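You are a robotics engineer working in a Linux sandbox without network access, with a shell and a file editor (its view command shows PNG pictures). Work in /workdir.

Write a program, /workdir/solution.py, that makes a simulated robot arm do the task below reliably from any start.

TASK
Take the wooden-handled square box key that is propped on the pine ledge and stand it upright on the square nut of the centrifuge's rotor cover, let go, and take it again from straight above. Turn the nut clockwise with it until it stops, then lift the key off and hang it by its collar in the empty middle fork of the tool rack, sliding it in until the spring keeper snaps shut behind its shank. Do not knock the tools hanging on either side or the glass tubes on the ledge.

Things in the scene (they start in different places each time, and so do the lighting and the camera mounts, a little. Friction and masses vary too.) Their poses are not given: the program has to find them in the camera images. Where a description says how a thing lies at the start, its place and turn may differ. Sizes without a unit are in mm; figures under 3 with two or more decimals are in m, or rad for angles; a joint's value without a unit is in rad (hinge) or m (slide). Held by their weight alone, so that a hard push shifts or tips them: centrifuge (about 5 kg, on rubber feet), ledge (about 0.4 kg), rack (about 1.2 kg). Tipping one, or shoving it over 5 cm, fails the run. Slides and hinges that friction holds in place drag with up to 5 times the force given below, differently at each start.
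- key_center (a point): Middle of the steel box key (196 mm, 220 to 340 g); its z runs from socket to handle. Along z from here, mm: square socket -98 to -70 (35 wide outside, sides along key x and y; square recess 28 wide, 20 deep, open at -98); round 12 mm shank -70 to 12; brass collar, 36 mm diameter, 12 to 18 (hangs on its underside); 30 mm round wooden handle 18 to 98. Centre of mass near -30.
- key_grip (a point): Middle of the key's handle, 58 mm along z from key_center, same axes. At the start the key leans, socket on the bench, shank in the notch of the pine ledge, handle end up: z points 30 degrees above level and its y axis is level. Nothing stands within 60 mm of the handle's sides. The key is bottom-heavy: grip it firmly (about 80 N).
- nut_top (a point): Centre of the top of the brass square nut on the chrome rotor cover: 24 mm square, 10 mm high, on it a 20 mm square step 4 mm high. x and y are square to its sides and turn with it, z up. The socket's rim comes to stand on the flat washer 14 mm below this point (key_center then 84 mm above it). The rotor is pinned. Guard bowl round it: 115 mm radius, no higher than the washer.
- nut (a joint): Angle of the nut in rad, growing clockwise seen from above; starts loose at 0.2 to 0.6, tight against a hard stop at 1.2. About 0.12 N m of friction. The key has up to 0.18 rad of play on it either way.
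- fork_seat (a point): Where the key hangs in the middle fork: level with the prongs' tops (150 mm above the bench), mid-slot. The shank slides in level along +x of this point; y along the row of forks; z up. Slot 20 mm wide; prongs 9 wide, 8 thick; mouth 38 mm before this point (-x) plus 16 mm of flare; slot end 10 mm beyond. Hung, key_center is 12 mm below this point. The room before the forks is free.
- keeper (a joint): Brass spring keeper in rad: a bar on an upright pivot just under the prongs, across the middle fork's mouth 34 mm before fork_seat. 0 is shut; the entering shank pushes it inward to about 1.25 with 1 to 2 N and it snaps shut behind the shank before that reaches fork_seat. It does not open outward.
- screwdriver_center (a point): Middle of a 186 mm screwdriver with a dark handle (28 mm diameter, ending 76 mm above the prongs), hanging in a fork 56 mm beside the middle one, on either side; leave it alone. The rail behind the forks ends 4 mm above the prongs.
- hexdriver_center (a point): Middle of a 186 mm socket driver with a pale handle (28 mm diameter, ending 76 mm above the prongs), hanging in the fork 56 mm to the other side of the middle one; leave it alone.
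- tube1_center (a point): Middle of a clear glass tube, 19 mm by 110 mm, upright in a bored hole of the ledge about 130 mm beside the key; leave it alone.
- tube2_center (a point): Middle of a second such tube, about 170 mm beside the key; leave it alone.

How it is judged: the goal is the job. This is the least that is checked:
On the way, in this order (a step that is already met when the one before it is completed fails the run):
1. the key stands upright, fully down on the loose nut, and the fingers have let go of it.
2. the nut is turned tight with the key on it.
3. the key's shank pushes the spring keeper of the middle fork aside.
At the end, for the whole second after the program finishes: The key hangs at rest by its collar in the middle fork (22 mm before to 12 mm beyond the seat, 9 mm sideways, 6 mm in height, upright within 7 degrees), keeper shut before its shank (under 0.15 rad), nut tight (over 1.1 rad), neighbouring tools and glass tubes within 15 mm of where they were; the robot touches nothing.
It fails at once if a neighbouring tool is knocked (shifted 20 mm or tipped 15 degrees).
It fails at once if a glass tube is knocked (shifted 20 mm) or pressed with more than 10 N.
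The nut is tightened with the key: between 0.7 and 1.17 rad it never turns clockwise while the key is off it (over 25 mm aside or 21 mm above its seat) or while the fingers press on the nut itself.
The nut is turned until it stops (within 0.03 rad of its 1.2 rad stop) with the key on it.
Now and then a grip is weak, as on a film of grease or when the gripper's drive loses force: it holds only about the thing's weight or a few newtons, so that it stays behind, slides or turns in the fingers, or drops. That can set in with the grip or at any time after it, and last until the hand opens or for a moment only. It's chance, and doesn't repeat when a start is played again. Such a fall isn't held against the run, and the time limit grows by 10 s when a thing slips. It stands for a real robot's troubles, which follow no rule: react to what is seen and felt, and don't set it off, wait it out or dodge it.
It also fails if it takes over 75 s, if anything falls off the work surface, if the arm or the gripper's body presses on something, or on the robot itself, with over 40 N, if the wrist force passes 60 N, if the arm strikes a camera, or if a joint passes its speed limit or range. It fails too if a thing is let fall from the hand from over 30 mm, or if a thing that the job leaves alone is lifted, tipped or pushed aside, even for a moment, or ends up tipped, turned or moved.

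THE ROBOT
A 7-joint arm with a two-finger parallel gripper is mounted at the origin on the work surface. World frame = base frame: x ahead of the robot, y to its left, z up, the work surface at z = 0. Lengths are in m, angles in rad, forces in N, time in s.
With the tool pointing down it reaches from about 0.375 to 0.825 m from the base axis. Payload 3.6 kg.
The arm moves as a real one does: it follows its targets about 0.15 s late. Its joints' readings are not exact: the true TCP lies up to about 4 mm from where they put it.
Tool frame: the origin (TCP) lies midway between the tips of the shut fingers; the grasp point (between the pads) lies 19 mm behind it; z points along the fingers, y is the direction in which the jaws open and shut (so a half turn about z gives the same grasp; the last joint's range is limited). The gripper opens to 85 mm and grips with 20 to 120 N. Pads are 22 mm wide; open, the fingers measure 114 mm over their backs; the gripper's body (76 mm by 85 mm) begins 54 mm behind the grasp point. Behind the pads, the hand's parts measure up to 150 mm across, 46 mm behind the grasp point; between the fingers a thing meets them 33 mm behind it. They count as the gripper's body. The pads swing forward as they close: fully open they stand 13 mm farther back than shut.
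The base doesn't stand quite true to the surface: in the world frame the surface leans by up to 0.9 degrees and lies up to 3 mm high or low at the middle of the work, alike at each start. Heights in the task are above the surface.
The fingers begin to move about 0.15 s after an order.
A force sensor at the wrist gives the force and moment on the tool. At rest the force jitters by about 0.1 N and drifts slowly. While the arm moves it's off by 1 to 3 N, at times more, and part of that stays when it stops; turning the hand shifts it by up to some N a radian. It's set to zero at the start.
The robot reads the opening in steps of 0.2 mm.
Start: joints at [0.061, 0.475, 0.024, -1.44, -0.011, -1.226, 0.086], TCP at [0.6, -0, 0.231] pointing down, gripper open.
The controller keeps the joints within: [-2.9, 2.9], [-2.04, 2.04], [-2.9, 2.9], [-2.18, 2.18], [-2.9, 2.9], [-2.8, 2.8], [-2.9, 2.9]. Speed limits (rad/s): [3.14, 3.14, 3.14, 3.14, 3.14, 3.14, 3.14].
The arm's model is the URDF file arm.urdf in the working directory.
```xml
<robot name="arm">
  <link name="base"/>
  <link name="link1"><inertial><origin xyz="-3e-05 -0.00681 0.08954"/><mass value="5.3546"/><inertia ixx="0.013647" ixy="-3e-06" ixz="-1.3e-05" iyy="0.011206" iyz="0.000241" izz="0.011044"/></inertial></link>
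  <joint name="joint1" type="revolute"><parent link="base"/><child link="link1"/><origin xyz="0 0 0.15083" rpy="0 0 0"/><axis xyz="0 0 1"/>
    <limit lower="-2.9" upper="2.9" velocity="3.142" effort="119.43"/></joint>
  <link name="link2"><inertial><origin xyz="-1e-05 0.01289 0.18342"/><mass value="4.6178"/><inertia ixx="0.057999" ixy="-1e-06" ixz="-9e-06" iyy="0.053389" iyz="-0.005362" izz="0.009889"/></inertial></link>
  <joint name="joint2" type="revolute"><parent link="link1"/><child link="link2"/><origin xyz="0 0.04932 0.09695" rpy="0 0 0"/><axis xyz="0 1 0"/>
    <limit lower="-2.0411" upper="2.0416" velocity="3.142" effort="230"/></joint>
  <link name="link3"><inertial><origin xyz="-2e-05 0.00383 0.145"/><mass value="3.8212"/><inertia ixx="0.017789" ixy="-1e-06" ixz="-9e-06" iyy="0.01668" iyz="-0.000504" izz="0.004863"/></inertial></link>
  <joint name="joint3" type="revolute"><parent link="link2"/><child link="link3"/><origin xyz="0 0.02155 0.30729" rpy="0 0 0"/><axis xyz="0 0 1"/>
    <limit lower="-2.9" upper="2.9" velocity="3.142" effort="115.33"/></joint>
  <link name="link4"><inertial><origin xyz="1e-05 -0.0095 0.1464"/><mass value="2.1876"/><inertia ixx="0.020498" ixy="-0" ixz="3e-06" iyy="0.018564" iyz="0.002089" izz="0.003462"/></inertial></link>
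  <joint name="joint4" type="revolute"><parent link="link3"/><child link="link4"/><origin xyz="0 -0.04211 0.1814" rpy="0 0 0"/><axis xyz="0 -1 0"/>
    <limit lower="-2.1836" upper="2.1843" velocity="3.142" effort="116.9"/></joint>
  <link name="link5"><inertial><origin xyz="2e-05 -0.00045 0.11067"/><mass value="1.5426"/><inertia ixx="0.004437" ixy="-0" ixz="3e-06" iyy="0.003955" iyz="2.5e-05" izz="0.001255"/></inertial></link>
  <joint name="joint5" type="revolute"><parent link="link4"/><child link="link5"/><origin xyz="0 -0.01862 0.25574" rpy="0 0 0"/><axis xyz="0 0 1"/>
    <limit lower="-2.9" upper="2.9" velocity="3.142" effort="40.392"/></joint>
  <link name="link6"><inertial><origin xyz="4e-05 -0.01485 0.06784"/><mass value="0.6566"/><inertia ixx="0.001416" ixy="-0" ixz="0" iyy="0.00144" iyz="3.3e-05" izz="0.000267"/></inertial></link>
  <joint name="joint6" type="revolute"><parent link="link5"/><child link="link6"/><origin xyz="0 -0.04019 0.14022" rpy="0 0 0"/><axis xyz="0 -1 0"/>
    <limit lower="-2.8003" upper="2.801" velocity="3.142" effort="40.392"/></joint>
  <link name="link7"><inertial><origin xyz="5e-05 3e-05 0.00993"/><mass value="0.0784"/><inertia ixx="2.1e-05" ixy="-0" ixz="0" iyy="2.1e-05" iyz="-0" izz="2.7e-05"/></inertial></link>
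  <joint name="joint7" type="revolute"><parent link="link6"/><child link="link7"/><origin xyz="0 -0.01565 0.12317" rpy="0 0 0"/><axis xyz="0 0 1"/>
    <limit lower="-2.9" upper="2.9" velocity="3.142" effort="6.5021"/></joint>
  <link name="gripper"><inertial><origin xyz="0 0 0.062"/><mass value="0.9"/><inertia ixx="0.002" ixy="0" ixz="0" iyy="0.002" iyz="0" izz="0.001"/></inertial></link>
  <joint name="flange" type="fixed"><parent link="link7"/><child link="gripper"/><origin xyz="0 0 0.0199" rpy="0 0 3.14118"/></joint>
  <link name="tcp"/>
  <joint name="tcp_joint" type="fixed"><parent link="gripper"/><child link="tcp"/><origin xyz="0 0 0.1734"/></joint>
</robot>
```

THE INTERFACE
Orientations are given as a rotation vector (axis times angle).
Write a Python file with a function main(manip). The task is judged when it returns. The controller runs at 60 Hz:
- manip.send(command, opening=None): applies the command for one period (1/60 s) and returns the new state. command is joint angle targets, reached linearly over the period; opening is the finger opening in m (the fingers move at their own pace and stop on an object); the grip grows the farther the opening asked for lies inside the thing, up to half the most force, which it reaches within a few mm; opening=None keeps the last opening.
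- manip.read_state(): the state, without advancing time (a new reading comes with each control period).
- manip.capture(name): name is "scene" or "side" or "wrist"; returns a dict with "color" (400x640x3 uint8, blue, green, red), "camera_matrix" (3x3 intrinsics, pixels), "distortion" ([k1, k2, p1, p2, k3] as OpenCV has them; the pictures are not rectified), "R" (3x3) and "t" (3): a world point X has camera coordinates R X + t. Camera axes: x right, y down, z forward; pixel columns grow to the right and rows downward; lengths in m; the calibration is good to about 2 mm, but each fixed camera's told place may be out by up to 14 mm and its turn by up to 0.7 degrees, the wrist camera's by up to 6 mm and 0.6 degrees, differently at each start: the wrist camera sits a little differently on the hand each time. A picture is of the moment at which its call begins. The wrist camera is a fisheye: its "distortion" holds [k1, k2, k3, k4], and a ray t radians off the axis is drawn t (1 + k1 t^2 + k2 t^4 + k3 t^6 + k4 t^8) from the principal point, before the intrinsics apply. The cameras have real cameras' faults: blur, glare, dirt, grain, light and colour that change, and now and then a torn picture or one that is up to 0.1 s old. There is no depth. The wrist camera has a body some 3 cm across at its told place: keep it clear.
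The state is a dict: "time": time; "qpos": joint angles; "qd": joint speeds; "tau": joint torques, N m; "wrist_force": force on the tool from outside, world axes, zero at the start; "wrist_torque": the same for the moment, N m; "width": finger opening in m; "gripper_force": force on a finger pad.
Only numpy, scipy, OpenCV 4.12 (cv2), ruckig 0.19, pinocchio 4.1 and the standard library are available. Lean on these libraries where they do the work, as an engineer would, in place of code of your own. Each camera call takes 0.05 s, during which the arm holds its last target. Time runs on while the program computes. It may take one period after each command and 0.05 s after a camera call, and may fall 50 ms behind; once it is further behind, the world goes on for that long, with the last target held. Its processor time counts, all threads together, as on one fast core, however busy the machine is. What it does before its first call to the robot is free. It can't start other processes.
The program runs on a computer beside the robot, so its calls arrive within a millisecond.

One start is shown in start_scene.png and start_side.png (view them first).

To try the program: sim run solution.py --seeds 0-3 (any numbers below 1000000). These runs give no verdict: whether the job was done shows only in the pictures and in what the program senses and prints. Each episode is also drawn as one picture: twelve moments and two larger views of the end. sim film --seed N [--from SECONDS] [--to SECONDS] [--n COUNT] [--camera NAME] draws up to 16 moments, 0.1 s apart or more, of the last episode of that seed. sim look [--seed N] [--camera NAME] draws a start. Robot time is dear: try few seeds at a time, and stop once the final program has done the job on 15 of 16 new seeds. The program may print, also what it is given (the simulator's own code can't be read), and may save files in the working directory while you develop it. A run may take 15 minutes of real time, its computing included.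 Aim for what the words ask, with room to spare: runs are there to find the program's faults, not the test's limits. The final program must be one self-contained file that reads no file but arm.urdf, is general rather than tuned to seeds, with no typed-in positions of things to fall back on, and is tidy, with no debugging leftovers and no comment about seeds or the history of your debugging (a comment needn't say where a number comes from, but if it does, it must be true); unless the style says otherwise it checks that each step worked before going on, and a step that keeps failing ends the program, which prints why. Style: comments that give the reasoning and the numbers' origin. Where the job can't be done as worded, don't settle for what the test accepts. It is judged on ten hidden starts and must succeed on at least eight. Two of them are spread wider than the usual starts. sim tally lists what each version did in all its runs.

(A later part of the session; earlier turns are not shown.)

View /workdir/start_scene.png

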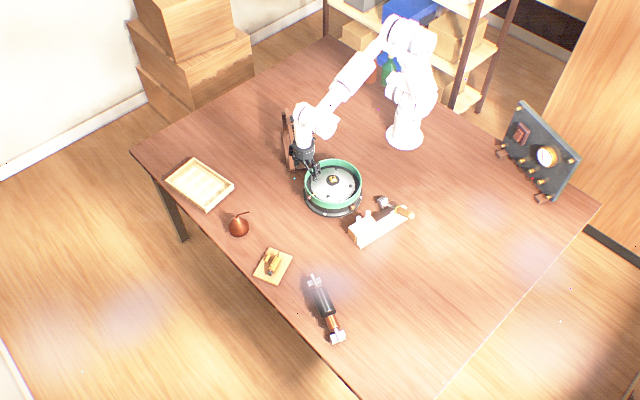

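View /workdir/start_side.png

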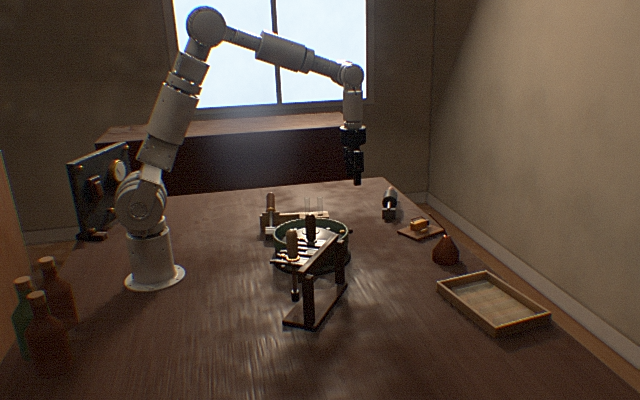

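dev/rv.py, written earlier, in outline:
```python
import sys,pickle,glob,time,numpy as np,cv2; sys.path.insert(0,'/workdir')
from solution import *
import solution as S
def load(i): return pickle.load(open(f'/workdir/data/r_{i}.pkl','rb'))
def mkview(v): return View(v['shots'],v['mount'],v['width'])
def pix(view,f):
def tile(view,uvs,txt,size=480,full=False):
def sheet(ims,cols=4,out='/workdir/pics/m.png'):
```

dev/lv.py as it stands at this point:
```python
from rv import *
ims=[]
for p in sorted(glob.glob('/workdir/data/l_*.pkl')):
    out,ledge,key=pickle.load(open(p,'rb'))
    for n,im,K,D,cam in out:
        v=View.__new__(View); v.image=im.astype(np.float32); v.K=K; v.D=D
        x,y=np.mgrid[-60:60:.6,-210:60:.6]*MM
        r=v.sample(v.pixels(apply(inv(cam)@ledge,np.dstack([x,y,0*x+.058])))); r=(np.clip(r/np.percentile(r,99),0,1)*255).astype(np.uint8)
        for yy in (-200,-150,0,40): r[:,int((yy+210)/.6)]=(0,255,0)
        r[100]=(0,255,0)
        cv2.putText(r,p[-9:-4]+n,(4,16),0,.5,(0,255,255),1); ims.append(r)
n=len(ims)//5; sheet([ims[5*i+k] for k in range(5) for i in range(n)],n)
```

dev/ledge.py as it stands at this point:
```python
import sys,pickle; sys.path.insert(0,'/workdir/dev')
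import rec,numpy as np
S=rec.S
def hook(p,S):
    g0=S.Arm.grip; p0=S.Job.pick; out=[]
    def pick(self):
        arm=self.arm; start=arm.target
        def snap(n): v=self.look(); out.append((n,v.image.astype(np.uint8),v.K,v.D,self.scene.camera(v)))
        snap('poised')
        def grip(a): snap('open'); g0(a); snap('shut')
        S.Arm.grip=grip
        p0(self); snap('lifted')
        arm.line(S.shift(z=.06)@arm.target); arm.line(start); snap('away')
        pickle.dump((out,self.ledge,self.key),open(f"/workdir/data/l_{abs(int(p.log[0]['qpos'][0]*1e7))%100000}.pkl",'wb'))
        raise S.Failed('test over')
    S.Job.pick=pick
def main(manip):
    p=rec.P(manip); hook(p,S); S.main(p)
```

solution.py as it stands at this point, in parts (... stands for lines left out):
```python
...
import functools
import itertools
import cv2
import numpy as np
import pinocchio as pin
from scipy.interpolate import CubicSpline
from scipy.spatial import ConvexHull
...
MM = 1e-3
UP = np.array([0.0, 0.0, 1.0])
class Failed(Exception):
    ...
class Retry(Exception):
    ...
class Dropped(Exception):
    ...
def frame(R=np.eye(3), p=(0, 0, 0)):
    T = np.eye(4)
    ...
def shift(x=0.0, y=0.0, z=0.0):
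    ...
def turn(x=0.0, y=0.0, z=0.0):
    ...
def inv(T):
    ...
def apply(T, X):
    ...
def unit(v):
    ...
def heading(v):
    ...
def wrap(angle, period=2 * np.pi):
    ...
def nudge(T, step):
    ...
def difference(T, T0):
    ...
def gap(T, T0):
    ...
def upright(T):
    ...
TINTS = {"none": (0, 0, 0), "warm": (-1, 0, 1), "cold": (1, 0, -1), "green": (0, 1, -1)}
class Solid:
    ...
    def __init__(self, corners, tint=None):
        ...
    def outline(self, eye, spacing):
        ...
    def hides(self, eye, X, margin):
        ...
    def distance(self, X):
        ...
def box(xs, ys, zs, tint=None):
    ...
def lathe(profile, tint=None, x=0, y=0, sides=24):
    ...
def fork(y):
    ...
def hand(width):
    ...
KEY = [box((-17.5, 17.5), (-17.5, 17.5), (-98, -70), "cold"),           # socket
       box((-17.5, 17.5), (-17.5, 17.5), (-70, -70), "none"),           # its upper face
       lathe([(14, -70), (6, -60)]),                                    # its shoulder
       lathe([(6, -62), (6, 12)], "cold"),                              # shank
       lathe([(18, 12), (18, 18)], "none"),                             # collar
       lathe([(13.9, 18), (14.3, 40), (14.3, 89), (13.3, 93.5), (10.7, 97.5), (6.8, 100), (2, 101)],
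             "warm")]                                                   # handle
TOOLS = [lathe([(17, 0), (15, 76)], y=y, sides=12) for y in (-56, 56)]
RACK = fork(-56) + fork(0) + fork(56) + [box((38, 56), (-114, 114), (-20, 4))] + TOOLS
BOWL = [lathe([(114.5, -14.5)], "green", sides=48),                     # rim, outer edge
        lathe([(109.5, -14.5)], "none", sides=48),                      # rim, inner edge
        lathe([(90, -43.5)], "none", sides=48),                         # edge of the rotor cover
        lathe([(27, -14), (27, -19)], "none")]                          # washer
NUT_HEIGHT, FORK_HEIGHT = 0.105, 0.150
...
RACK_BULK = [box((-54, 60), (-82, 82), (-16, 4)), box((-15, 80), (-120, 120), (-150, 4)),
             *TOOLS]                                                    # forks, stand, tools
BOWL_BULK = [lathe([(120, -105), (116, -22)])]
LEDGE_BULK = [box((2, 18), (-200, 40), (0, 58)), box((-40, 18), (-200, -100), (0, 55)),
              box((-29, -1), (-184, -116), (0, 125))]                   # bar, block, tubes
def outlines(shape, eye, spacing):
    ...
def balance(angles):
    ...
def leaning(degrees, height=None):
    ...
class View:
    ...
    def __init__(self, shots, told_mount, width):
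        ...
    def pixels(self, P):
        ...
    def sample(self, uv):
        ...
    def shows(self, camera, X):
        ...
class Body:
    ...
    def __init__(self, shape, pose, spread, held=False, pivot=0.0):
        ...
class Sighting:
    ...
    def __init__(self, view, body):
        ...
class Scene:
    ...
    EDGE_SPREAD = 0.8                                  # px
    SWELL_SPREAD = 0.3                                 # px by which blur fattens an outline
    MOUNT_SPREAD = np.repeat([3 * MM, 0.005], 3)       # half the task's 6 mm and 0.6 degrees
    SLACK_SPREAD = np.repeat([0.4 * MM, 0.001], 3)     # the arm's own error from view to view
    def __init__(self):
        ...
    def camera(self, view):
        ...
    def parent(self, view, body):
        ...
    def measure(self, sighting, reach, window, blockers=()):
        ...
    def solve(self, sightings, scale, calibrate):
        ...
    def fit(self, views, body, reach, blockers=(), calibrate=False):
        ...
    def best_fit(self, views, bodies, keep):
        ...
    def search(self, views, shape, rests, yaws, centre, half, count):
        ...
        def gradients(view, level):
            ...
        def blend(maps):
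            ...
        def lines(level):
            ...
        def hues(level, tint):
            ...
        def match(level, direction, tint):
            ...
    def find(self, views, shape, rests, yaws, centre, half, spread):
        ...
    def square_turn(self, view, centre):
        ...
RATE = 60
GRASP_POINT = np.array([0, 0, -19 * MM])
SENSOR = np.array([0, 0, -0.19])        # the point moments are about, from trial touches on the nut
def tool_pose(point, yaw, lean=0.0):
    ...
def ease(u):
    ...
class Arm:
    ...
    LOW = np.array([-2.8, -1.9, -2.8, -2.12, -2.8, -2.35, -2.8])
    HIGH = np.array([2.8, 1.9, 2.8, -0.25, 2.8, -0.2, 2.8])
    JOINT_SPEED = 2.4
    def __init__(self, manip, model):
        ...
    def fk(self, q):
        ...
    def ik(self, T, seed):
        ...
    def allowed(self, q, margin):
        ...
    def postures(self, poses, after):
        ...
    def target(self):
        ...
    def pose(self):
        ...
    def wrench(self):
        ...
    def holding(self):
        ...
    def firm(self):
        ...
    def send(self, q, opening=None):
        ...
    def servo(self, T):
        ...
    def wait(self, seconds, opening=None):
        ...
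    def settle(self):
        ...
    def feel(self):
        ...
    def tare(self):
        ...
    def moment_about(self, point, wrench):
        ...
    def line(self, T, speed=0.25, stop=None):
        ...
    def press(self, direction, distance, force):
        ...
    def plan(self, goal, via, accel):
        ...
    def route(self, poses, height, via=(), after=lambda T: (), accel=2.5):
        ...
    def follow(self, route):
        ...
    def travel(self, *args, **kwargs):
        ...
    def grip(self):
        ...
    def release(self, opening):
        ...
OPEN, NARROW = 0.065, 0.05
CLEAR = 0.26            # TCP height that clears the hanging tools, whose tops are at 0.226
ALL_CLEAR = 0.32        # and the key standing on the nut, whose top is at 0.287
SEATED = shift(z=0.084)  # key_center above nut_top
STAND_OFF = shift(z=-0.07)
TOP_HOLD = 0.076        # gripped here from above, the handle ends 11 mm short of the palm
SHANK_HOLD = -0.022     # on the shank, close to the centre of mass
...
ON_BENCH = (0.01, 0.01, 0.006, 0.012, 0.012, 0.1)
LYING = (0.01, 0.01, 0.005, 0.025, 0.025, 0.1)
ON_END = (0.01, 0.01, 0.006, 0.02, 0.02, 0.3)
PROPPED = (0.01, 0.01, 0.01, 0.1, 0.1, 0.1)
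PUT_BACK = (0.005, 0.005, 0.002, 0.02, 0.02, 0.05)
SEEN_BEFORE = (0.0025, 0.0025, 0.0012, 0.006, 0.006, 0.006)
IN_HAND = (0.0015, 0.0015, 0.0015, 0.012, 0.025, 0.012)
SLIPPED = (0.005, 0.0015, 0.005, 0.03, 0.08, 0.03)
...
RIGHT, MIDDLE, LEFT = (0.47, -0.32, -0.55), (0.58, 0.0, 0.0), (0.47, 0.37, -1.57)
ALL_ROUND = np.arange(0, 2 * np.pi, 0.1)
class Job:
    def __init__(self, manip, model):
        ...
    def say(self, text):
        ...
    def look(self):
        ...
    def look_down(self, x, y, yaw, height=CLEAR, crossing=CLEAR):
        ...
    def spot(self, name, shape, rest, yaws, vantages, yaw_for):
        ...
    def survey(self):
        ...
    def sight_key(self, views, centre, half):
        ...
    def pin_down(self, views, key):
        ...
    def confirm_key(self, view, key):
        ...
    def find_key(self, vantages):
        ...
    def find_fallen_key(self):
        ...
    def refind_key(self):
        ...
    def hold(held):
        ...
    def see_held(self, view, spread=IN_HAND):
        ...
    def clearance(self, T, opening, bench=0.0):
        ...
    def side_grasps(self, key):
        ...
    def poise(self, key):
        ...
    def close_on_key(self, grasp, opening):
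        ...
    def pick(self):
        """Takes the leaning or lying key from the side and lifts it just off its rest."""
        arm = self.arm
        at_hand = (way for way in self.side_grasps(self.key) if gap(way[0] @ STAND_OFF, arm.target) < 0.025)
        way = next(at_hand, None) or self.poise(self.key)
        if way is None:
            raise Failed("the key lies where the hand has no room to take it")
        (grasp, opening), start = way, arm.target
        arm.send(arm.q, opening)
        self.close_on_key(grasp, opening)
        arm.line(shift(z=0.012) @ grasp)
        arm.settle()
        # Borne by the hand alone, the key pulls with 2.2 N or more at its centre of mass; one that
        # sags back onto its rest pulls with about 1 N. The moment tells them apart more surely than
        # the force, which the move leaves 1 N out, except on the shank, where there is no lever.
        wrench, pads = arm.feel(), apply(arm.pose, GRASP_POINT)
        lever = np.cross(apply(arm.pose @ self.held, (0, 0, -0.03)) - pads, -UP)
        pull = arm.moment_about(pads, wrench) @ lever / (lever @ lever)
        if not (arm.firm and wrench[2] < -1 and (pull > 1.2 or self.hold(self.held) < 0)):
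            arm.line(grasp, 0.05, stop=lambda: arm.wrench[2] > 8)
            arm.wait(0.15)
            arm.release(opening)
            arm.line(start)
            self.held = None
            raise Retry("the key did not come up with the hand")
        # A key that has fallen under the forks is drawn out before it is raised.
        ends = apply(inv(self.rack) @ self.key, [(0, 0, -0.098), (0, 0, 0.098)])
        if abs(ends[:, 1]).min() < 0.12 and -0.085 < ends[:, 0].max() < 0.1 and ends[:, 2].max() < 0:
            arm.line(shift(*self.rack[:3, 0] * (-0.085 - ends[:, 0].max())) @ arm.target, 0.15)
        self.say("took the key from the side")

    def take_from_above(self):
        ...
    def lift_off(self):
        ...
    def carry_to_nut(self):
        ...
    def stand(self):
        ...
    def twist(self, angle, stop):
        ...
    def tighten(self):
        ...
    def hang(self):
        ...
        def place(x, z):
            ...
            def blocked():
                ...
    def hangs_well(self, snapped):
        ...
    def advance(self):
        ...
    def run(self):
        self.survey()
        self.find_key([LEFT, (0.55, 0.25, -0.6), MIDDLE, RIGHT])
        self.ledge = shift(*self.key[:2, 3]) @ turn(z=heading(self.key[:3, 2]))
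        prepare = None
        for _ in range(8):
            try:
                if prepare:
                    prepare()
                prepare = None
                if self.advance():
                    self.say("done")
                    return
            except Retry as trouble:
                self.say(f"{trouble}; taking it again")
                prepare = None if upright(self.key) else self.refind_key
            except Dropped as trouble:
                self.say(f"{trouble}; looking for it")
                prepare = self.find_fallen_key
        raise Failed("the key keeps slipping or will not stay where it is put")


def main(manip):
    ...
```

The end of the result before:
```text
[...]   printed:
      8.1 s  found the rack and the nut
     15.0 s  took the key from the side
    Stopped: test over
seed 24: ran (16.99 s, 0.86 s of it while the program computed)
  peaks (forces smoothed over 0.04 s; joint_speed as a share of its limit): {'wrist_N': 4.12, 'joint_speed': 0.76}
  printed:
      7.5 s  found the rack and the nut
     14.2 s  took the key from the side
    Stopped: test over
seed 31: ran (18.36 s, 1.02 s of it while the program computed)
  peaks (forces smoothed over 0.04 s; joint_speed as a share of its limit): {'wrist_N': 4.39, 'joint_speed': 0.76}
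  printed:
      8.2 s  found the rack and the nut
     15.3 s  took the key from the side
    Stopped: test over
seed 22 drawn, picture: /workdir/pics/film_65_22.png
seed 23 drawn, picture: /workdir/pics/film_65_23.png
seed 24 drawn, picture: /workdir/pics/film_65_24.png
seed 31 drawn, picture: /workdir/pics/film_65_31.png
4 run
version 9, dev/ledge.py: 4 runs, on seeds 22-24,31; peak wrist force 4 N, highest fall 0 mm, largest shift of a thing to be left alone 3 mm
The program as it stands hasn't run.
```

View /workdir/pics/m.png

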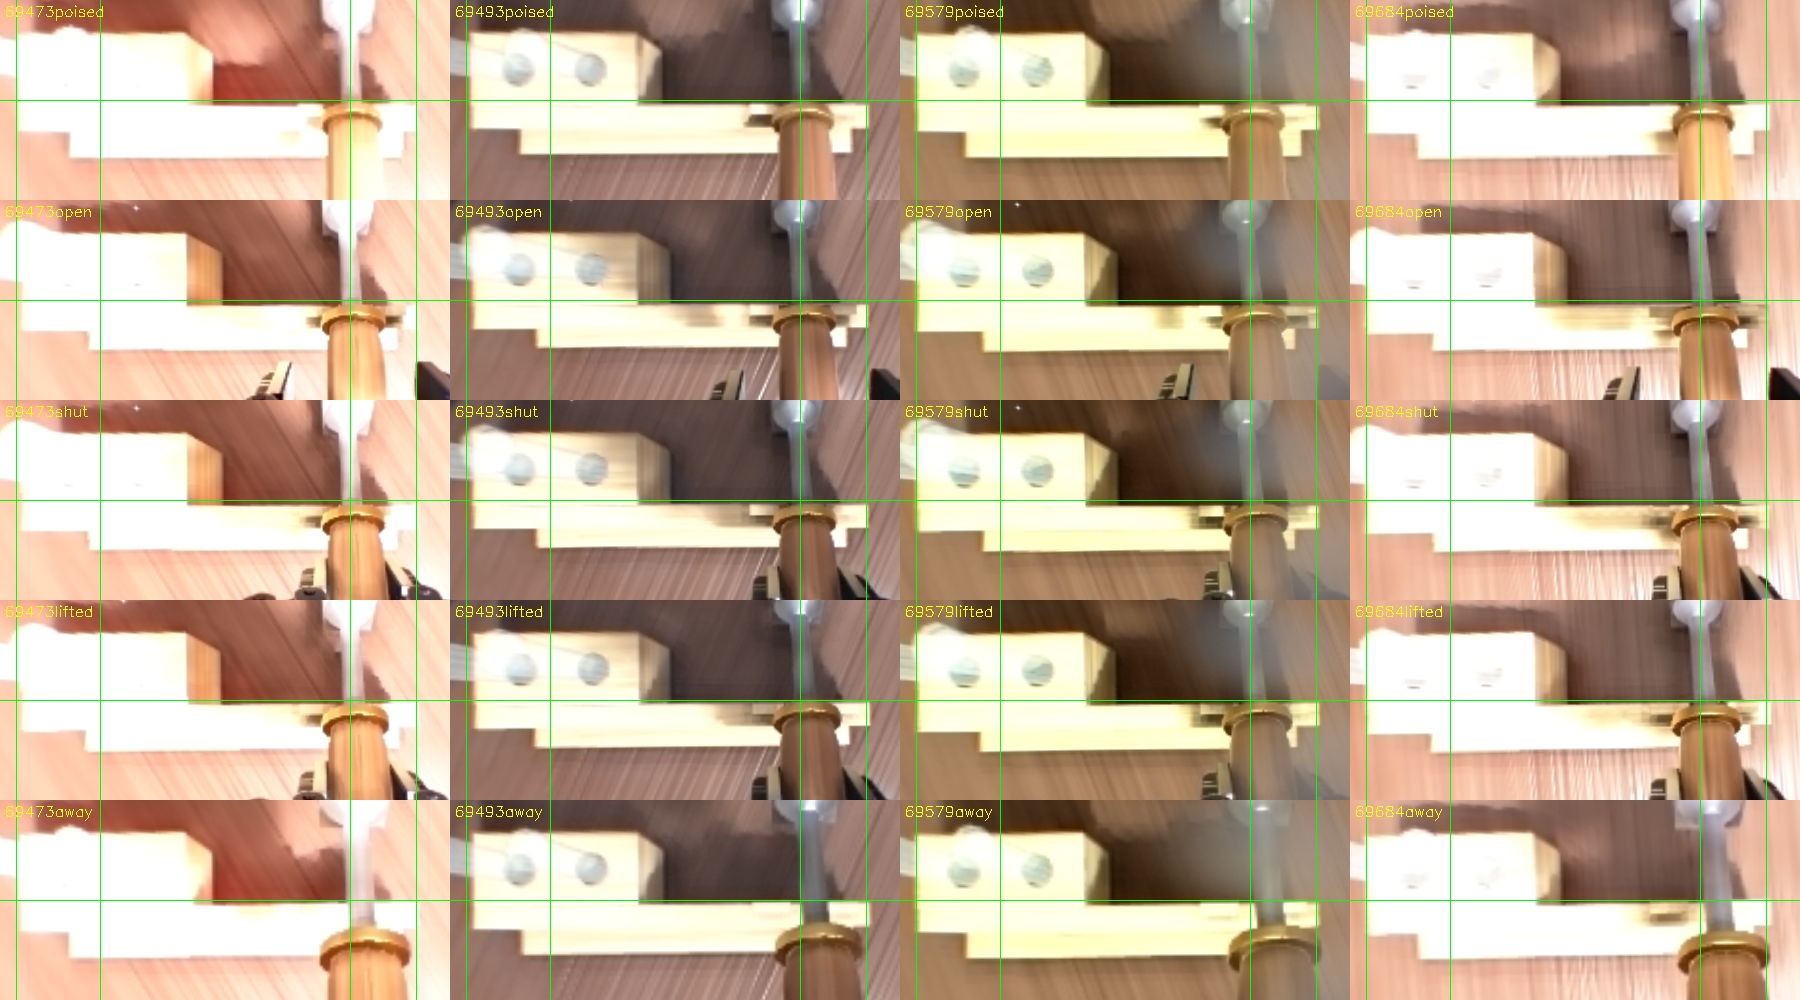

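```bash
cd /workdir && python3 - <<'E'
s=open('solution.py').read()
a='''        arm.line(shift(z=0.012) @ grasp)
'''
b='''        # The collar rests against the ledge and the arm strays 2 to 3 mm as it starts to move, so
        # the propped key is drawn back along its length as it rises.
        back = 0 if self.fallen else 0.012
        arm.line(shift(*(0.012 - back / 4) * UP + back * self.key[:3, 2]) @ grasp)
'''
b='''        # The collar rests against the ledge and the arm strays 2 to 3 mm as it starts to move, so
        # the propped key is drawn back along its length as it rises.
        rise = 0.012 * UP if self.fallen else 0.008 * UP + 0.012 * self.key[:3, 2]
        arm.line(shift(*rise) @ grasp)
'''
assert a in s; open('solution.py','w').write(s.replace(a,b))
E
sed 's/^import sys,pickle;/import pickle,sys;/' dev/ledge.py > dev/ledge2.py; sim run dev/ledge2.py --seeds 22-24,31 | grep -v drawn; sim tally | tail -2; cd dev; cat > lv2.py <<'E'
from rv import *
for p in sorted(glob.glob('/workdir/data/l_*.pkl')):
    out,ledge,key=pickle.load(open(p,'rb')); R={}
    for n,im,K,D,cam in out:
        v=View.__new__(View); v.image=im.astype(np.float32); v.K=K; v.D=D
        x,y=np.mgrid[-60:60:.6,-210:60:.6]*MM
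        R[n]=np.log(v.sample(v.pixels(apply(inv(cam)@ledge,np.dstack([x,y,0*x+.058])))).mean(2)+8)
    def edge(r,c):
        pr=r[96:114,c-12:c+12].mean(1); g=np.diff(pr).clip(0)**2; return (g@np.arange(len(g)))/g.sum()*.6
    def end(r):
        pr=r[110:125,5:40].mean(0); g=np.diff(pr).clip(0)**2; return (g@np.arange(len(g)))/g.sum()*.6
    print(p[-9:-4],*[f"{n}: x {edge(r,235)-edge(R['poised'],235):+.1f} y {end(r)-end(R['poised']):+.1f} |" for n,r in R.items()])
E
python3 lv2.py
```

```text
seed 22: ran (18.35 s, 0.87 s of it while the program computed)
  peaks (forces smoothed over 0.04 s; joint_speed as a share of its limit): {'wrist_N': 4.26, 'joint_speed': 0.76}
  printed:
      8.6 s  found the rack and the nut
     15.5 s  took the key from the side
    Stopped: test over
seed 23: ran (17.55 s, 0.8 s of it while the program computed)
  peaks (forces smoothed over 0.04 s; joint_speed as a share of its limit): {'wrist_N': 5.11, 'joint_speed': 0.76}
  printed:
      8.0 s  found the rack and the nut
     14.8 s  took the key from the side
    Stopped: test over
seed 24: ran (16.9 s, 0.83 s of it while the program computed)
  peaks (forces smoothed over 0.04 s; joint_speed as a share of its limit): {'wrist_N': 4.1, 'joint_speed': 0.76}
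  printed:
      7.5 s  found the rack and the nut
     14.2 s  took the key from the side
    Stopped: test over
seed 31: ran (18.02 s, 0.88 s of it while the program computed)
  peaks (forces smoothed over 0.04 s; joint_speed as a share of its limit): {'wrist_N': 4.39, 'joint_speed': 0.76}
  printed:
      8.1 s  found the rack and the nut
     15.3 s  took the key from the side
    Stopped: test over
4 run
version 10, dev/ledge2.py: 4 runs, on seeds 22-24,31; peak wrist force 5 N, highest fall 0 mm, largest shift of a thing to be left alone 1 mm
The program as it stands hasn't run.
69473 poised: x +0.0 y +0.0 | open: x +0.1 y +1.5 | shut: x +0.2 y +2.0 | lifted: x -0.2 y +1.2 | away: x -0.4 y +1.0 |
69493 poised: x +0.0 y +0.0 | open: x -0.2 y +1.8 | shut: x -0.2 y +1.8 | lifted: x +0.4 y +1.8 | away: x -0.0 y +1.1 |
69579 poised: x +0.0 y +0.0 | open: x +0.2 y -0.0 | shut: x +0.5 y -0.3 | lifted: x -0.0 y +0.1 | away: x +0.1 y -0.2 |
69684 poised: x +0.0 y +0.0 | open: x -0.8 y +0.1 | shut: x -0.3 y +0.7 | lifted: x +0.3 y +1.1 | away: x -0.5 y +0.8 |
```

```bash
cd /workdir && python3 - <<'E'
s=open('solution.py').read()
i=s.index('        prepare = None\n        for _ in range(8):'); j=s.index('\n\ndef main(')
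s=s[:i]+'''        prepare, troubles = None, []
        for _ in range(8):
            try:
                if prepare:
                    prepare()
                prepare = None
                if self.advance():
                    self.say("done")
                    return
            except (Retry, Dropped) as trouble:
                troubles.append(str(trouble))
                if troubles.count(troubles[-1]) > 3:
                    raise Failed(f"{trouble}, for the fourth time") from trouble
                if isinstance(trouble, Dropped):
                    self.say(f"{trouble}; looking for it")
                    prepare = self.find_fallen_key
                else:
                    self.say(f"{trouble}; taking it again")
                    prepare = None if upright(self.key) else self.refind_key
        raise Failed("the key keeps slipping or will not stay where it is put")
'''+s[j:]
open('solution.py','w').write(s)
E
python3 -m pyflakes solution.py 2>&1 | head; sed -n '728,$p' solution.py; grep -n -i "seed" solution.py
```

```text

# ---------------------------------------------------------------- the job

OPEN, NARROW = 0.065, 0.05
CLEAR = 0.26            # TCP height that clears the hanging tools, whose tops are at 0.226
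ALL_CLEAR = 0.32        # and the key standing on the nut, whose top is at 0.287
SEATED = shift(z=0.084)  # key_center above nut_top
STAND_OFF = shift(z=-0.07)
TOP_HOLD = 0.076        # gripped here from above, the handle ends 11 mm short of the palm
SHANK_HOLD = -0.022     # on the shank, close to the centre of mass

# Spreads for Body. A thing on the bench may lean 0.9 degrees with it and lie a few mm high or low.
ON_BENCH = (0.01, 0.01, 0.006, 0.012, 0.012, 0.1)
LYING = (0.01, 0.01, 0.005, 0.025, 0.025, 0.1)
ON_END = (0.01, 0.01, 0.006, 0.02, 0.02, 0.3)
PROPPED = (0.01, 0.01, 0.01, 0.1, 0.1, 0.1)
PUT_BACK = (0.005, 0.005, 0.002, 0.02, 0.02, 0.05)
SEEN_BEFORE = (0.0025, 0.0025, 0.0012, 0.006, 0.006, 0.006)
IN_HAND = (0.0015, 0.0015, 0.0015, 0.012, 0.025, 0.012)
SLIPPED = (0.005, 0.0015, 0.005, 0.03, 0.08, 0.03)

# Places for the camera from which the right, the middle and the left of the bench within the
# arm's reach can be seen: (x, y, yaw).
RIGHT, MIDDLE, LEFT = (0.47, -0.32, -0.55), (0.58, 0.0, 0.0), (0.47, 0.37, -1.57)
ALL_ROUND = np.arange(0, 2 * np.pi, 0.1)


class Job:
    def __init__(self, manip, model):
        self.manip, self.arm, self.scene = manip, Arm(manip, model), Scene()
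        shot = manip.capture("wrist")
        self.told_mount = inv(self.arm.pose) @ inv(frame(shot["R"], shot["t"]))
        self.rack = self.nut = self.ledge = None    # poses of fork_seat, nut_top and the ledge
        self.key = None                             # the key's pose when it is at rest
        self.held = None                            # and in the tool frame when it is gripped
        self.seated = self.tight = self.fallen = False

    def say(self, text):
        print(f"{self.arm.state['time']:5.1f} s  {text}")

    # ------------------------------------------------------------ looking

    def look(self):
        self.arm.settle()
        shots = [self.manip.capture("wrist") for _ in range(3)]
        return View(shots, self.told_mount, self.arm.state["width"])

    def look_down(self, x, y, yaw, height=CLEAR, crossing=CLEAR):
        """Takes a picture with the camera over (x, y), or as near as it gets, and the TCP at height."""
        for pull in (0, 0.05, 0.1, 0.15):
            point = np.array([x, y, 0])
            point -= pull * unit(point) * np.sign(np.hypot(x, y) - 0.6)
            R = tool_pose(point, yaw)[:3, :3]
            route = self.arm.route([frame(R, np.r_[(point - R @ self.told_mount[:3, 3])[:2], height])], crossing)
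            if route:
                break
        self.arm.follow(route)
        return self.look()

    def spot(self, name, shape, rest, yaws, vantages, yaw_for):
        """Finds a thing that stands on the bench; returns it and the last view. It counts as found
        once a picture from straight above it, searched afresh, puts it where the one before did."""
        find = functools.partial(self.scene.find, shape=shape, rests=[rest], yaws=yaws, spread=ON_BENCH)
        half = 0.4 if len(yaws) == 1 else 0.24      # a round thing is cheap to search for
        for vantage in vantages:
            view = vantage if isinstance(vantage, View) else self.look_down(*vantage)
            body, _ = find([view], centre=view.told[:2, 3], half=half)
            for _ in range(2):
                before = body.pose
                view = self.look_down(*before[:2, 3], yaw_for(before))
                body, merit = find([view], centre=before[:2, 3], half=0.15)
                if gap(body.pose, before) < 0.02 and merit > 1.05:
                    return body, view
        raise Failed(f"could not find the {name}")

    def survey(self):
        """Finds the rack and the nut. Seeing the round bowl from two heights, and with the hand
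        turned by 2 rad, also shows how the camera really sits on the hand."""
        scene = self.scene
        rack, view = self.spot("rack", RACK, shift(z=FORK_HEIGHT), np.arange(-2.1, 1.6, 0.06),
                               [RIGHT, MIDDLE, LEFT], lambda pose: heading(pose[:3, 0]))
        scene.fit([view], rack, 2, calibrate=True)
        bowl, view = self.spot("centrifuge", BOWL, shift(z=NUT_HEIGHT), [0.0],
                               [view, MIDDLE, LEFT], lambda pose: 0.3)
        scene.fit([view], bowl, 2, calibrate=True)
        square = 0
        for count, (yaw, height) in enumerate([(0.3, 0.15), (-1.7, 0.17), (-0.7, 0.14)], 1):
            view = self.look_down(*bowl.pose[:2, 3], yaw, height, crossing=0)
            scene.fit([view], bowl, 8, calibrate=True)
            square += scene.square_turn(view, apply(bowl.pose, (0, 0, -0.005)))
            if count > 1 and abs(square) > 0.3 * count:
                break
        else:
            raise Failed("could not make out the nut's sides")
        self.rack = rack.pose
        self.nut = bowl.pose @ turn(z=np.angle(square) / 4 - heading(bowl.pose[:3, 0]))
        self.say("found the rack and the nut")

    def sight_key(self, views, centre, half):
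        """The likeliest pose of the leaning or lying key near centre, and its merit."""
        find = functools.partial(self.scene.find, views, KEY)
        if not self.fallen:
            return find([leaning(30)], ALL_ROUND, centre, half, ON_BENCH)
        flat, merit = find([leaning(0)], ALL_ROUND, centre, half, LYING)
        # Unless it is flat on the bench, it is up against or on top of the ledge or the centrifuge.
        by_ledge = [leaning(a) for a in (-20, 17, 32)] + [leaning(0, 0.072)]
        by_bowl = [leaning(a) for a in (-45, -28, 25, 45)] + [leaning(a, 0.1) for a in (-20, 0, 20, 40)]
        props = [(apply(self.ledge, (0, -0.06, 0)), 0.13, by_ledge), (self.nut[:3, 3], 0.18, by_bowl)]
        found = [(flat, merit)]
        for place, size, rests in props:
            if abs(place - np.r_[centre[:2], place[2]]).max() < half + size:
                key, merit = find(rests, ALL_ROUND, *((centre, half) if half < size else (place, size)), PROPPED)
                if np.linalg.norm((key.pose[:3, 3] - place)[:2]) < size + 0.03:
                    key, merit = self.pin_down(views, key) if len(views) > 1 else (key, merit)
                    found.append((key, merit - 0.1))    # its many more poses make a chance match likelier
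        return max(found, key=lambda f: f[1])

    def pin_down(self, views, key):
        """Settles a propped key's height, slope and roll, which the first search only samples."""
        axis, middle = key.pose[:3, 2], key.pose[:3, 3]
        pitch = np.degrees(np.arcsin(axis[2]))
        rests = [leaning(a, z) for a in pitch + np.array([-16, -8, 0, 8, 16])
                 for z in middle[2] + np.arange(-3, 4) * 0.012 if z > leaning(a)[2, 3] - 0.01]
        (pose, score), = self.scene.search(views, KEY, rests or [leaning(0)],
                                           heading(axis) + np.arange(-2, 3) * 0.07, middle, 0.04, 1)
        rolls = [self.scene.fit(views, Body(KEY, pose @ turn(z=a), PROPPED), 3) for a in np.arange(4) * np.pi / 8]
        key = max(rolls, key=lambda body: body.support)
        return key, key.support + score

    def confirm_key(self, view, key):
        """Looks again from where the key would be grasped, until two looks agree."""
        for attempt in range(4):
            before = key.pose
            # A fallen key's height is unknown until it has been seen from a second place.
            overhead = (self.fallen and attempt == 0) or not self.poise(before)
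            if overhead:
                aside = before[:2, 3] + 0.07 * unit(before[:2, 3] - view.told[:2, 3])
                views = [view, self.look_down(*aside, heading(aside) - 0.5)]
            else:
                views = [view, self.look()]
            view = views[-1]
            key, merit = self.sight_key(views, before[:2, 3], 0.1)
            if merit < 0.95:
                return False
            if gap(key.pose, before) < 0.02 and (attempt or not overhead):
                self.key = key.pose
                return True
        return False

    def find_key(self, vantages):
        """Finds the leaning or lying key and leaves the hand poised to take it. Real sightings
        have a merit of 1.1 to 1.7, down to 0.9 in glare, and chance ones up to 1.1. So when the
        key could be anywhere, the doubtful ones are followed up last."""
        doubtful = []
        for vantage in vantages:
            view = vantage if isinstance(vantage, View) else self.look_down(*vantage)
            key, merit = self.sight_key([view], view.told[:2, 3], 0.25)
            if merit < 1.1 and self.fallen:
                doubtful.append((merit, view, key))
            elif self.confirm_key(view, key):
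                return
        if not any(self.confirm_key(view, key) for _, view, key in sorted(doubtful, key=lambda d: -d[0])[:2]):
            raise Failed("could not find the key")

    def find_fallen_key(self):
        """Looks round where the key left the hand. If it was upright it may have landed on end."""
        arm, scene = self.arm, self.scene
        weakened = fell = self.key
        if self.held is not None:
            weakened, fell = (arm.fk(q) @ self.held for q in (arm.last_firm, arm.last_held))
        self.seated, self.held = False, None
        arm.release(NARROW)
        place = (weakened + fell)[:2, 3] / 2
        yaw = heading(place)
        if upright(fell):
            height = 0.098
            x, y, _ = apply(inv(self.rack), fell[:3, 3])
            if np.linalg.norm((fell - self.nut)[:2, 3]) < 0.02:
                height = (self.nut @ SEATED)[2, 3]
            elif x > -0.06 and abs(y) < 0.02:
                height, yaw = self.rack[2, 3] - 0.012, heading(self.rack[:3, 0])
            # An upright key shows its whole length only to a camera that is off to one side.
            view = self.look_down(*fell[:2, 3] - 0.1 * turn(z=yaw)[:2, 0], yaw, ALL_CLEAR, ALL_CLEAR)
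            key = max((scene.fit([view], Body(KEY, shift(*fell[:2, 3], height) @ turn(z=a), ON_END), 7)
                       for a in np.arange(3) * np.pi / 6), key=lambda body: body.support)
            if key.support > 0.42:
                self.key = key.pose
                return
            first = view
        else:
            first = (*place, yaw - 0.5)
        self.fallen = True
        others = sorted([RIGHT, MIDDLE, LEFT], key=lambda v: np.linalg.norm(v[:2] - place))
        self.find_key([first, (*weakened[:2, 3], yaw - 1.3, ALL_CLEAR), *others])

    def refind_key(self):
        """A key that was put back lies within a few mm of where it was taken."""
        key = self.scene.fit([self.look()], Body(KEY, self.key, PUT_BACK), 6)
        if key.support < 0.4:
            raise Dropped("the key is no longer where it lay")
        self.key = key.pose

    @staticmethod
    def hold(held):
        """Where along the key the pads are."""
        return apply(inv(held), GRASP_POINT)[2]

    def see_held(self, view, spread=IN_HAND):
        """Updates the key's pose in the hand. A slip lets it slide out along its length and
        swing about the pads; one of those poses is believed only if it fits clearly better."""
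        if not self.arm.holding:
            raise Dropped("the key fell from the hand")
        pads, hold = shift(*GRASP_POINT), self.hold(self.held)
        key = self.scene.fit([view], Body(KEY, self.held, spread, True, hold), 3)
        swings = np.radians([-8, -4, 0, 4, 8] if self.held[2, 2] < -0.98 else np.arange(-60, 11, 5))
        slides = np.arange(0, np.clip(0.112 - hold, 0.001, 0.06), 0.008)
        guesses = [Body(KEY, pads @ turn(y=a) @ inv(pads) @ self.held @ shift(z=-d), SLIPPED, True, hold + d)
                   for a in swings for d in slides]
        other = self.scene.best_fit([view], guesses, 3)
        if other.support > key.support + (0.08 if self.arm.firm else 0) and gap(other.pose, key.pose) > 0.004:
            self.say("the key has moved in the fingers")
            key = other
        self.held = key.pose
        return key

    def clearance(self, T, opening, bench=0.0):
        """Room between the hand at T, taken as a cluster of balls, and the things around it."""
        w = opening / MM / 2
        balls = [(0, 0, -100, 45), (0, 0, -170, 45), (0, 0, -240, 50), (0, 0, -316, 65)]
        for side in (-1, 1):
            balls += [(x, side * y, -6, 4) for x in (-7, 7) for y in (19, w + 4)]
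            balls += [(0, side * (w + 4), -26, 11), (0, side * (w + 12), -62, 24)]
        balls = np.vstack([np.array(balls) * MM, np.r_[self.told_mount[:3, 3], 0.022]])
        centres = apply(T, balls[:, :3])
        things = [(self.rack, RACK_BULK), (self.nut, BOWL_BULK), (self.ledge, LEDGE_BULK)]
        room = [solid.distance(apply(inv(pose), centres)) for pose, bulk in things if pose is not None
                for solid in bulk]
        return (np.min(room + [centres[:, 2] - bench], axis=0) - balls[:, 3]).min()

    # ------------------------------------------------------------ taking the key

    def side_grasps(self, key):
        """The (tool pose, opening) pairs that straddle the key and have room, best first, one for
        each way of holding it. The camera is on the socket's side, from where it sees the whole
        key. Fingers 50 degrees off the key's axis at mid-handle keep its end off the palm and
        leave the hand high once the key is upright. The other slants, the holds on the shank and
        the sideways leans are for a key that has fallen close to something."""
        axis = key[:3, 2]
        pitch = np.arcsin(axis[2])
        bench = min(key[2, 3] - leaning(np.degrees(pitch))[2, 3], 0.008)
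        ways = [(50, 0.052), (50, 0.074), (65, 0.052), (65, 0.074), (70, SHANK_HOLD), (80, 0.052),
                (85, SHANK_HOLD)]
        for roll, (slant, hold) in itertools.product((0, 0.25, -0.25, 0.5, -0.5), ways):
            openings = (OPEN, NARROW) if hold > 0 else (NARROW, 0.034)
            pads = apply(key, (0, 0, hold))
            centred = (shift(*pads) @ turn(*roll * axis)
                       @ tool_pose((0, 0, 0), heading(-axis), np.pi / 2 - np.radians(slant) - pitch))
            for depth, opening in itertools.product((0.016, 0.011, 0.007), openings):
                T = centred @ shift(z=depth + GRASP_POINT[2])     # the fingertips reach depth past the axis
                way_in = (T, T @ shift(z=-0.035), T @ STAND_OFF, shift(z=0.04) @ T @ STAND_OFF)
                if all(self.clearance(pose, opening, bench) > 0.002 for pose in way_in):
                    yield T, opening
                    break

    def poise(self, key):
        """Brings the open hand to just before a side grasp and returns that grasp and its opening,
        or None if there is none within reach."""
        arm = self.arm
        for grasp, opening in self.side_grasps(key):
            near = np.linalg.norm((grasp @ STAND_OFF - arm.target)[:2, 3]) < 0.03
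< truncated lines 271-304 >
...the side and lifts it just off its rest."""
        arm = self.arm
        at_hand = (way for way in self.side_grasps(self.key) if gap(way[0] @ STAND_OFF, arm.target) < 0.025)
        way = next(at_hand, None) or self.poise(self.key)
        if way is None:
            raise Failed("the key lies where the hand has no room to take it")
        (grasp, opening), start = way, arm.target
        arm.send(arm.q, opening)
        self.close_on_key(grasp, opening)
        # The collar rests against the ledge and the arm strays 2 to 3 mm as it starts to move, so
        # the propped key is drawn back along its length as it rises.
        rise = 0.012 * UP if self.fallen else 0.008 * UP + 0.012 * self.key[:3, 2]
        arm.line(shift(*rise) @ grasp)
        arm.settle()
        # Borne by the hand alone, the key pulls with 2.2 N or more at its centre of mass; one that
        # sags back onto its rest pulls with about 1 N. The moment tells them apart more surely than
        # the force, which the move leaves 1 N out, except on the shank, where there is no lever.
        wrench, pads = arm.feel(), apply(arm.pose, GRASP_POINT)
        lever = np.cross(apply(arm.pose @ self.held, (0, 0, -0.03)) - pads, -UP)
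        pull = arm.moment_about(pads, wrench) @ lever / (lever @ lever)
        if not (arm.firm and wrench[2] < -1 and (pull > 1.2 or self.hold(self.held) < 0)):
            arm.line(grasp, 0.05, stop=lambda: arm.wrench[2] > 8)
            arm.wait(0.15)
            arm.release(opening)
            arm.line(start)
            self.held = None
            raise Retry("the key did not come up with the hand")
        # A key that has fallen under the forks is drawn out before it is raised.
        ends = apply(inv(self.rack) @ self.key, [(0, 0, -0.098), (0, 0, 0.098)])
        if abs(ends[:, 1]).min() < 0.12 and -0.085 < ends[:, 0].max() < 0.1 and ends[:, 2].max() < 0:
            arm.line(shift(*self.rack[:3, 0] * (-0.085 - ends[:, 0].max())) @ arm.target, 0.15)
        self.say("took the key from the side")

    def take_from_above(self):
        """Looks at the upright key from just over it, then grips the end of its handle."""
        arm, scene = self.arm, self.scene
        top = apply(self.key, (0, 0, 0.098))
        near_rack = np.linalg.norm(top[:2] - self.rack[:2, 3]) < 0.15
        # Joint 7 starts near zero, with room for the whole turn. By the rack the jaws open along
        # the slot, away from the tools on either side.
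        yaw = heading(self.rack[:3, 0]) - np.pi / 2 if near_rack else heading(top) - 0.1
        opening = NARROW if near_rack else OPEN
        arm.send(arm.q, opening)
        arm.travel([tool_pose(top + 0.05 * UP, yaw)], max(top[2] + 0.03, CLEAR),
                   after=lambda T: [shift(z=-0.075) @ T])
        view = self.look()
        if self.seated:
            # The hand has to turn about the nut's axis, which the bowl's circles give best.
            key = Body(KEY, self.key, (0.001, 0.001, 0.001, 0.005, 0.005, 0.05))
            bowl = scene.fit([view], Body(BOWL, self.nut, SEEN_BEFORE), 4, [key])
            key.pose = key.prior = axis = bowl.pose @ SEATED @ turn(z=heading((inv(bowl.pose) @ self.key)[:3, 0]))
            scene.fit([view], key, 2)
        else:
            key = scene.fit([view], Body(KEY, self.key, (0.004, 0.004, 0.003, 0.01, 0.01, 0.2)), 6)
            axis = key.pose
        if key.support < 0.28:
            self.held = None
            raise Dropped("the key is not standing where it was left")
        self.key = key.pose
        self.close_on_key(axis @ turn(z=-heading(axis[:3, 0])) @ tool_pose((0, 0, TOP_HOLD), yaw), opening)
        self.say("took the key from above")

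    def lift_off(self):
        """Raises the upright key straight up, far enough to leave it behind if it does not come."""
        arm = self.arm
        start = arm.target
        free = arm.line(shift(z=0.045) @ start, 0.12, stop=lambda: arm.wrench[2] < -25 or not arm.firm)
        arm.wait(0.25)
        if not arm.holding:
            raise Dropped("the key stayed behind")
        if not (free and arm.firm):
            arm.line(start, 0.08, stop=lambda: arm.wrench[2] > 8)
            arm.wait(0.15)
            self.key = start @ self.held
            arm.release(NARROW)
            raise Retry("the key did not come up with the hand")
        self.seated = False

    # ------------------------------------------------------------ the nut

    def carry_to_nut(self):
        """Brings the socket to 20 mm over the nut, in the handiest of its four fitting turns, and
        returns the key's pose on the nut for that turn."""
        arm = self.arm
        seats = [self.nut @ turn(z=k * np.pi / 2) @ SEATED for k in range(4)]
        seats = [seat for seat in seats if self.clearance(seat @ inv(self.held), OPEN) > 0.005]
        # The socket crosses 140 mm up, over the tubes and the nut, or over the tools if near them.
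        reach = inv(self.held)[2, 3] + 0.098
        near_rack = np.linalg.norm((arm.target @ self.held - self.rack)[:2, 3]) < 0.24
        index = arm.travel([seat @ shift(z=0.034) @ inv(self.held) for seat in seats],
                           max(CLEAR + 0.02, reach + (0.25 if near_rack else 0.135)),
                           after=lambda T: [shift(z=-0.04) @ T, shift(z=0.05) @ T], accel=1.5)
        return inv(self.nut) @ seats[index]

    def stand(self):
        """Stands the key on the nut and lets go."""
        arm = self.arm
        on_nut, nut, aim = self.carry_to_nut(), self.nut, np.zeros(2)
        for attempt in range(8):
            view = self.look()
            key = self.see_held(view, SLIPPED if self.fallen and not attempt else IN_HAND)
            nut = self.scene.fit([view], Body(BOWL, nut, SEEN_BEFORE), 5, [key]).pose
            seat = nut @ on_nut
            off = inv(seat) @ arm.pose @ self.held
            if not arm.firm and gap(off, np.eye(4)) < 0.006:
                break   # it has slid through a weak grip onto the nut
            if gap(off, shift(z=off[2, 3])) > 0.012 or off[2, 3] < 0.015:
                on_nut = self.carry_to_nut()
                continue
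            arm.line(seat @ shift(*aim, 0.018) @ inv(self.held))
            arm.settle()
            arm.tare()
            touched = arm.press(-seat[:3, 2], 0.025, 4)
            off = inv(seat) @ arm.pose @ self.held
            wrench = arm.feel()
            moment = seat[:3, :3].T @ arm.moment_about(apply(arm.pose @ self.held, (0, 0, -0.098)), wrench)
            contact = np.array([-moment[1], moment[0]]) / max(wrench[2], 1)
            # The nut's shoulder and top would hold the rim 10 and 14 mm above the washer.
            if touched and arm.firm and off[2, 3] < 0.006:
                break
            if touched and arm.firm:
                # The rim is pushed on the side that overlaps the nut: that is the way to go.
                aim += 0.0028 * unit(contact)
                arm.line(seat @ shift(*aim, 0.022) @ inv(self.held))
        else:
            raise Failed("the socket would not go onto the nut")
        arm.servo(arm.pose)
        arm.release(OPEN)
        self.key, self.seated, self.held = seat, True, None
        self.say("the key stands on the nut")

    def twist(self, angle, stop):
        """Turns the hand by angle, clockwise from above, or until stop(). Meanwhile it gives way
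        to the nut, and keeps the socket down with 2 N. Side loads are read from the moments, as
        the force readings shift by some N while the hand turns."""
        arm = self.arm
        T, lever = arm.target, 0.33     # from the sensor down to the socket
        for turned in np.linspace(0, angle, int(abs(angle) / 0.6 * RATE) + 1):
            w = arm.wrench
            load = np.array([-w[4] / lever, w[3] / lever, w[2] - 2])
            T[:3, 3] += np.clip(load * (1.5 * MM, 1.5 * MM, 0.5 * MM), -0.008, 0.008) / RATE
            arm.servo(T @ turn(z=turned))
            if stop():
                break

    def tighten(self):
        """The nut has at most 1 rad to go and the key 0.36 of play. Friction takes at most
        0.6 N m, so more than that, lasting, is the stop."""
        arm = self.arm
        self.twist(1.7, lambda: arm.wrench[5] > 0.9 or not arm.firm)
        at_stop, sound = arm.pose @ self.held, arm.firm
        arm.wait(0.25)
        torque = arm.feel()[5]
        self.tight = sound and torque > 0.75
        # Turning back by less than the play unloads the socket and leaves the nut alone.
        arm.servo(arm.pose)
        if torque > 0.2:
            self.twist(-0.2, lambda: False)
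            arm.wait(0.2)
        if not self.tight:
            self.key = arm.pose @ self.held
            arm.release(OPEN)
            raise Retry("the handle turned in the fingers")
        self.nut = self.nut @ turn(z=heading((inv(self.nut) @ at_stop)[:3, 0]) + 0.18)
        self.say(f"the nut is tight ({torque:.1f} N m against its stop)")

    # ------------------------------------------------------------ the rack

    def hang(self):
        """Slides the key into the middle fork, collar 18 mm over the prongs, and sets it down.
        Returns whether the keeper was felt to push on the shank and then let go of it."""
        arm = self.arm
        seat, lift = self.rack, 0.018

        def place(x, z):
            # The jaws lie along the slot, so only the fingers' width passes between the tools.
            tool = inv(self.held)
            return seat @ shift(x, 0, z - 0.012) @ turn(z=-np.pi / 2 - heading(tool[:3, 0])) @ tool

        x, y, _ = apply(inv(seat), (arm.target @ self.held)[:3, 3])
        if not (x > -0.06 and abs(y) < 0.02):
            # The way there leads round the rack's end, socket 30 mm over the nut's top.
            via = [apply(seat, (-0.1, np.clip(y, -0.18, 0.18), 0))] if x > -0.08 else []
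            arm.travel([place(-0.085, lift)], NUT_HEIGHT + 0.03 + 0.098 + inv(self.held)[2, 3], via, accel=1.5)
            x = -0.085
        for _ in range(3):
            view = self.look()
            key = self.see_held(view)
            seat = self.scene.fit([view], Body(RACK, seat, SEEN_BEFORE), 3, [key]).pose
            arm.line(place(x, lift))
            arm.wait(0.15)
            arm.tare()
            pushes = []

            def blocked():
                # The moment gives the push on the shank, 0.25 m under the sensor, with less
                # noise than the force does. The keeper needs up to 2 N; the light rack bears little more.
                pushes.append(arm.wrench[3:] @ seat[:3, 1] / 0.25)
                return np.mean(pushes[-4:]) > 4.5 or np.linalg.norm(arm.wrench[:3]) > 10 or not arm.holding

            entered = arm.line(place(0, lift), 0.08, blocked)
            for _ in range(20):     # the arm is still catching up
                arm.send(arm.q)
                blocked()
            if not arm.holding:
                raise Dropped("the key fell from the hand")
            now = apply(inv(seat), (arm.pose @ self.held)[:3, 3])[0]
            if entered or now > -0.006:
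                break
            x = max(now - 0.02, x)
            arm.line(place(x, lift))
        else:
            raise Failed("the shank would not go into the fork")
        if np.mean(pushes[-5:]) > 0.7:
            # The keeper has not yet let go of the shank: go on until it does or the slot ends.
            for _ in range(25):
                arm.servo(shift(*seat[:3, 0] * 0.2 * MM) @ arm.target)
                if blocked() or np.mean(pushes[-4:]) < 0.4:
                    break
        snapped = max(pushes) > 0.9 and np.mean(pushes[-4:]) < 0.7
        arm.line(shift(z=0.007 - lift) @ arm.target, 0.05, stop=lambda: arm.wrench[2] > 4)
        arm.press(-UP, 0.022, 2.5)
        arm.servo(arm.pose)
        self.rack = seat
        self.key = seat @ shift(z=-0.012) @ turn(z=heading((inv(seat) @ arm.pose @ self.held)[:3, 0]))
        arm.release(NARROW)
        arm.line(shift(z=CLEAR + 0.02 - arm.target[2, 3]) @ arm.target)
        return snapped

    def hangs_well(self, snapped):
        """Looks into the fork from the front. The keeper is too thin to see, so unless it was felt
        to snap, the shank must have reached the seat, before which the task says it shuts."""
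        view = self.look_down(*apply(self.rack, (-0.09, 0, 0))[:2], heading(self.rack[:3, 0]), CLEAR + 0.02)
        key = Body(KEY, self.key, (0.005, 0.003, 0.002, 0.02, 0.02, 0.2))
        rack = self.scene.fit([view], Body(RACK, self.rack, SEEN_BEFORE), 3, [key])
        self.scene.fit([view], key, 5, [rack])
        self.key, self.held = key.pose, None
        if key.support < 0.25:
            raise Dropped("the key is not in the fork")
        x = (inv(rack.pose) @ key.pose)[0, 3]
        self.say(f"the key hangs {x / MM:+.0f} mm from the seat, keeper {'' if snapped else 'not '}felt to snap")
        return x > (-0.012 if snapped else -0.002)

    # ------------------------------------------------------------ the whole job

    def advance(self):
        """Takes the key from wherever it rests to its next resting place. True when all is done."""
        if not upright(self.key):
            self.pick()
            self.stand()
            return False
        self.take_from_above()
        if self.seated and not self.tight:
            self.tighten()
        self.lift_off()
        if not self.tight:
            self.stand()
            return False
        return self.hangs_well(self.hang())

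    def run(self):
        self.survey()
        self.find_key([LEFT, (0.55, 0.25, -0.6), MIDDLE, RIGHT])
        self.ledge = shift(*self.key[:2, 3]) @ turn(z=heading(self.key[:3, 2]))
        prepare, troubles = None, []
        for _ in range(8):
            try:
                if prepare:
                    prepare()
                prepare = None
                if self.advance():
                    self.say("done")
                    return
            except (Retry, Dropped) as trouble:
                troubles.append(str(trouble))
                if troubles.count(troubles[-1]) > 3:
                    raise Failed(f"{trouble}, for the fourth time") from trouble
                if isinstance(trouble, Dropped):
                    self.say(f"{trouble}; looking for it")
                    prepare = self.find_fallen_key
                else:
                    self.say(f"{trouble}; taking it again")
                    prepare = None if upright(self.key) else self.refind_key
        raise Failed("the key keeps slipping or will not stay where it is put")


def main(manip):
    model = pin.buildModelFromUrdf("arm.urdf")
    try:
        Job(manip, model).run()
    except Failed as reason:
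        print("Stopped:", reason)
543:    def ik(self, T, seed):
544:        """Newton's method with joint 3 held at the seed's value; None if it finds nothing."""
545:        q, free = np.array(seed, float), [0, 1, 3, 4, 5, 6]
```

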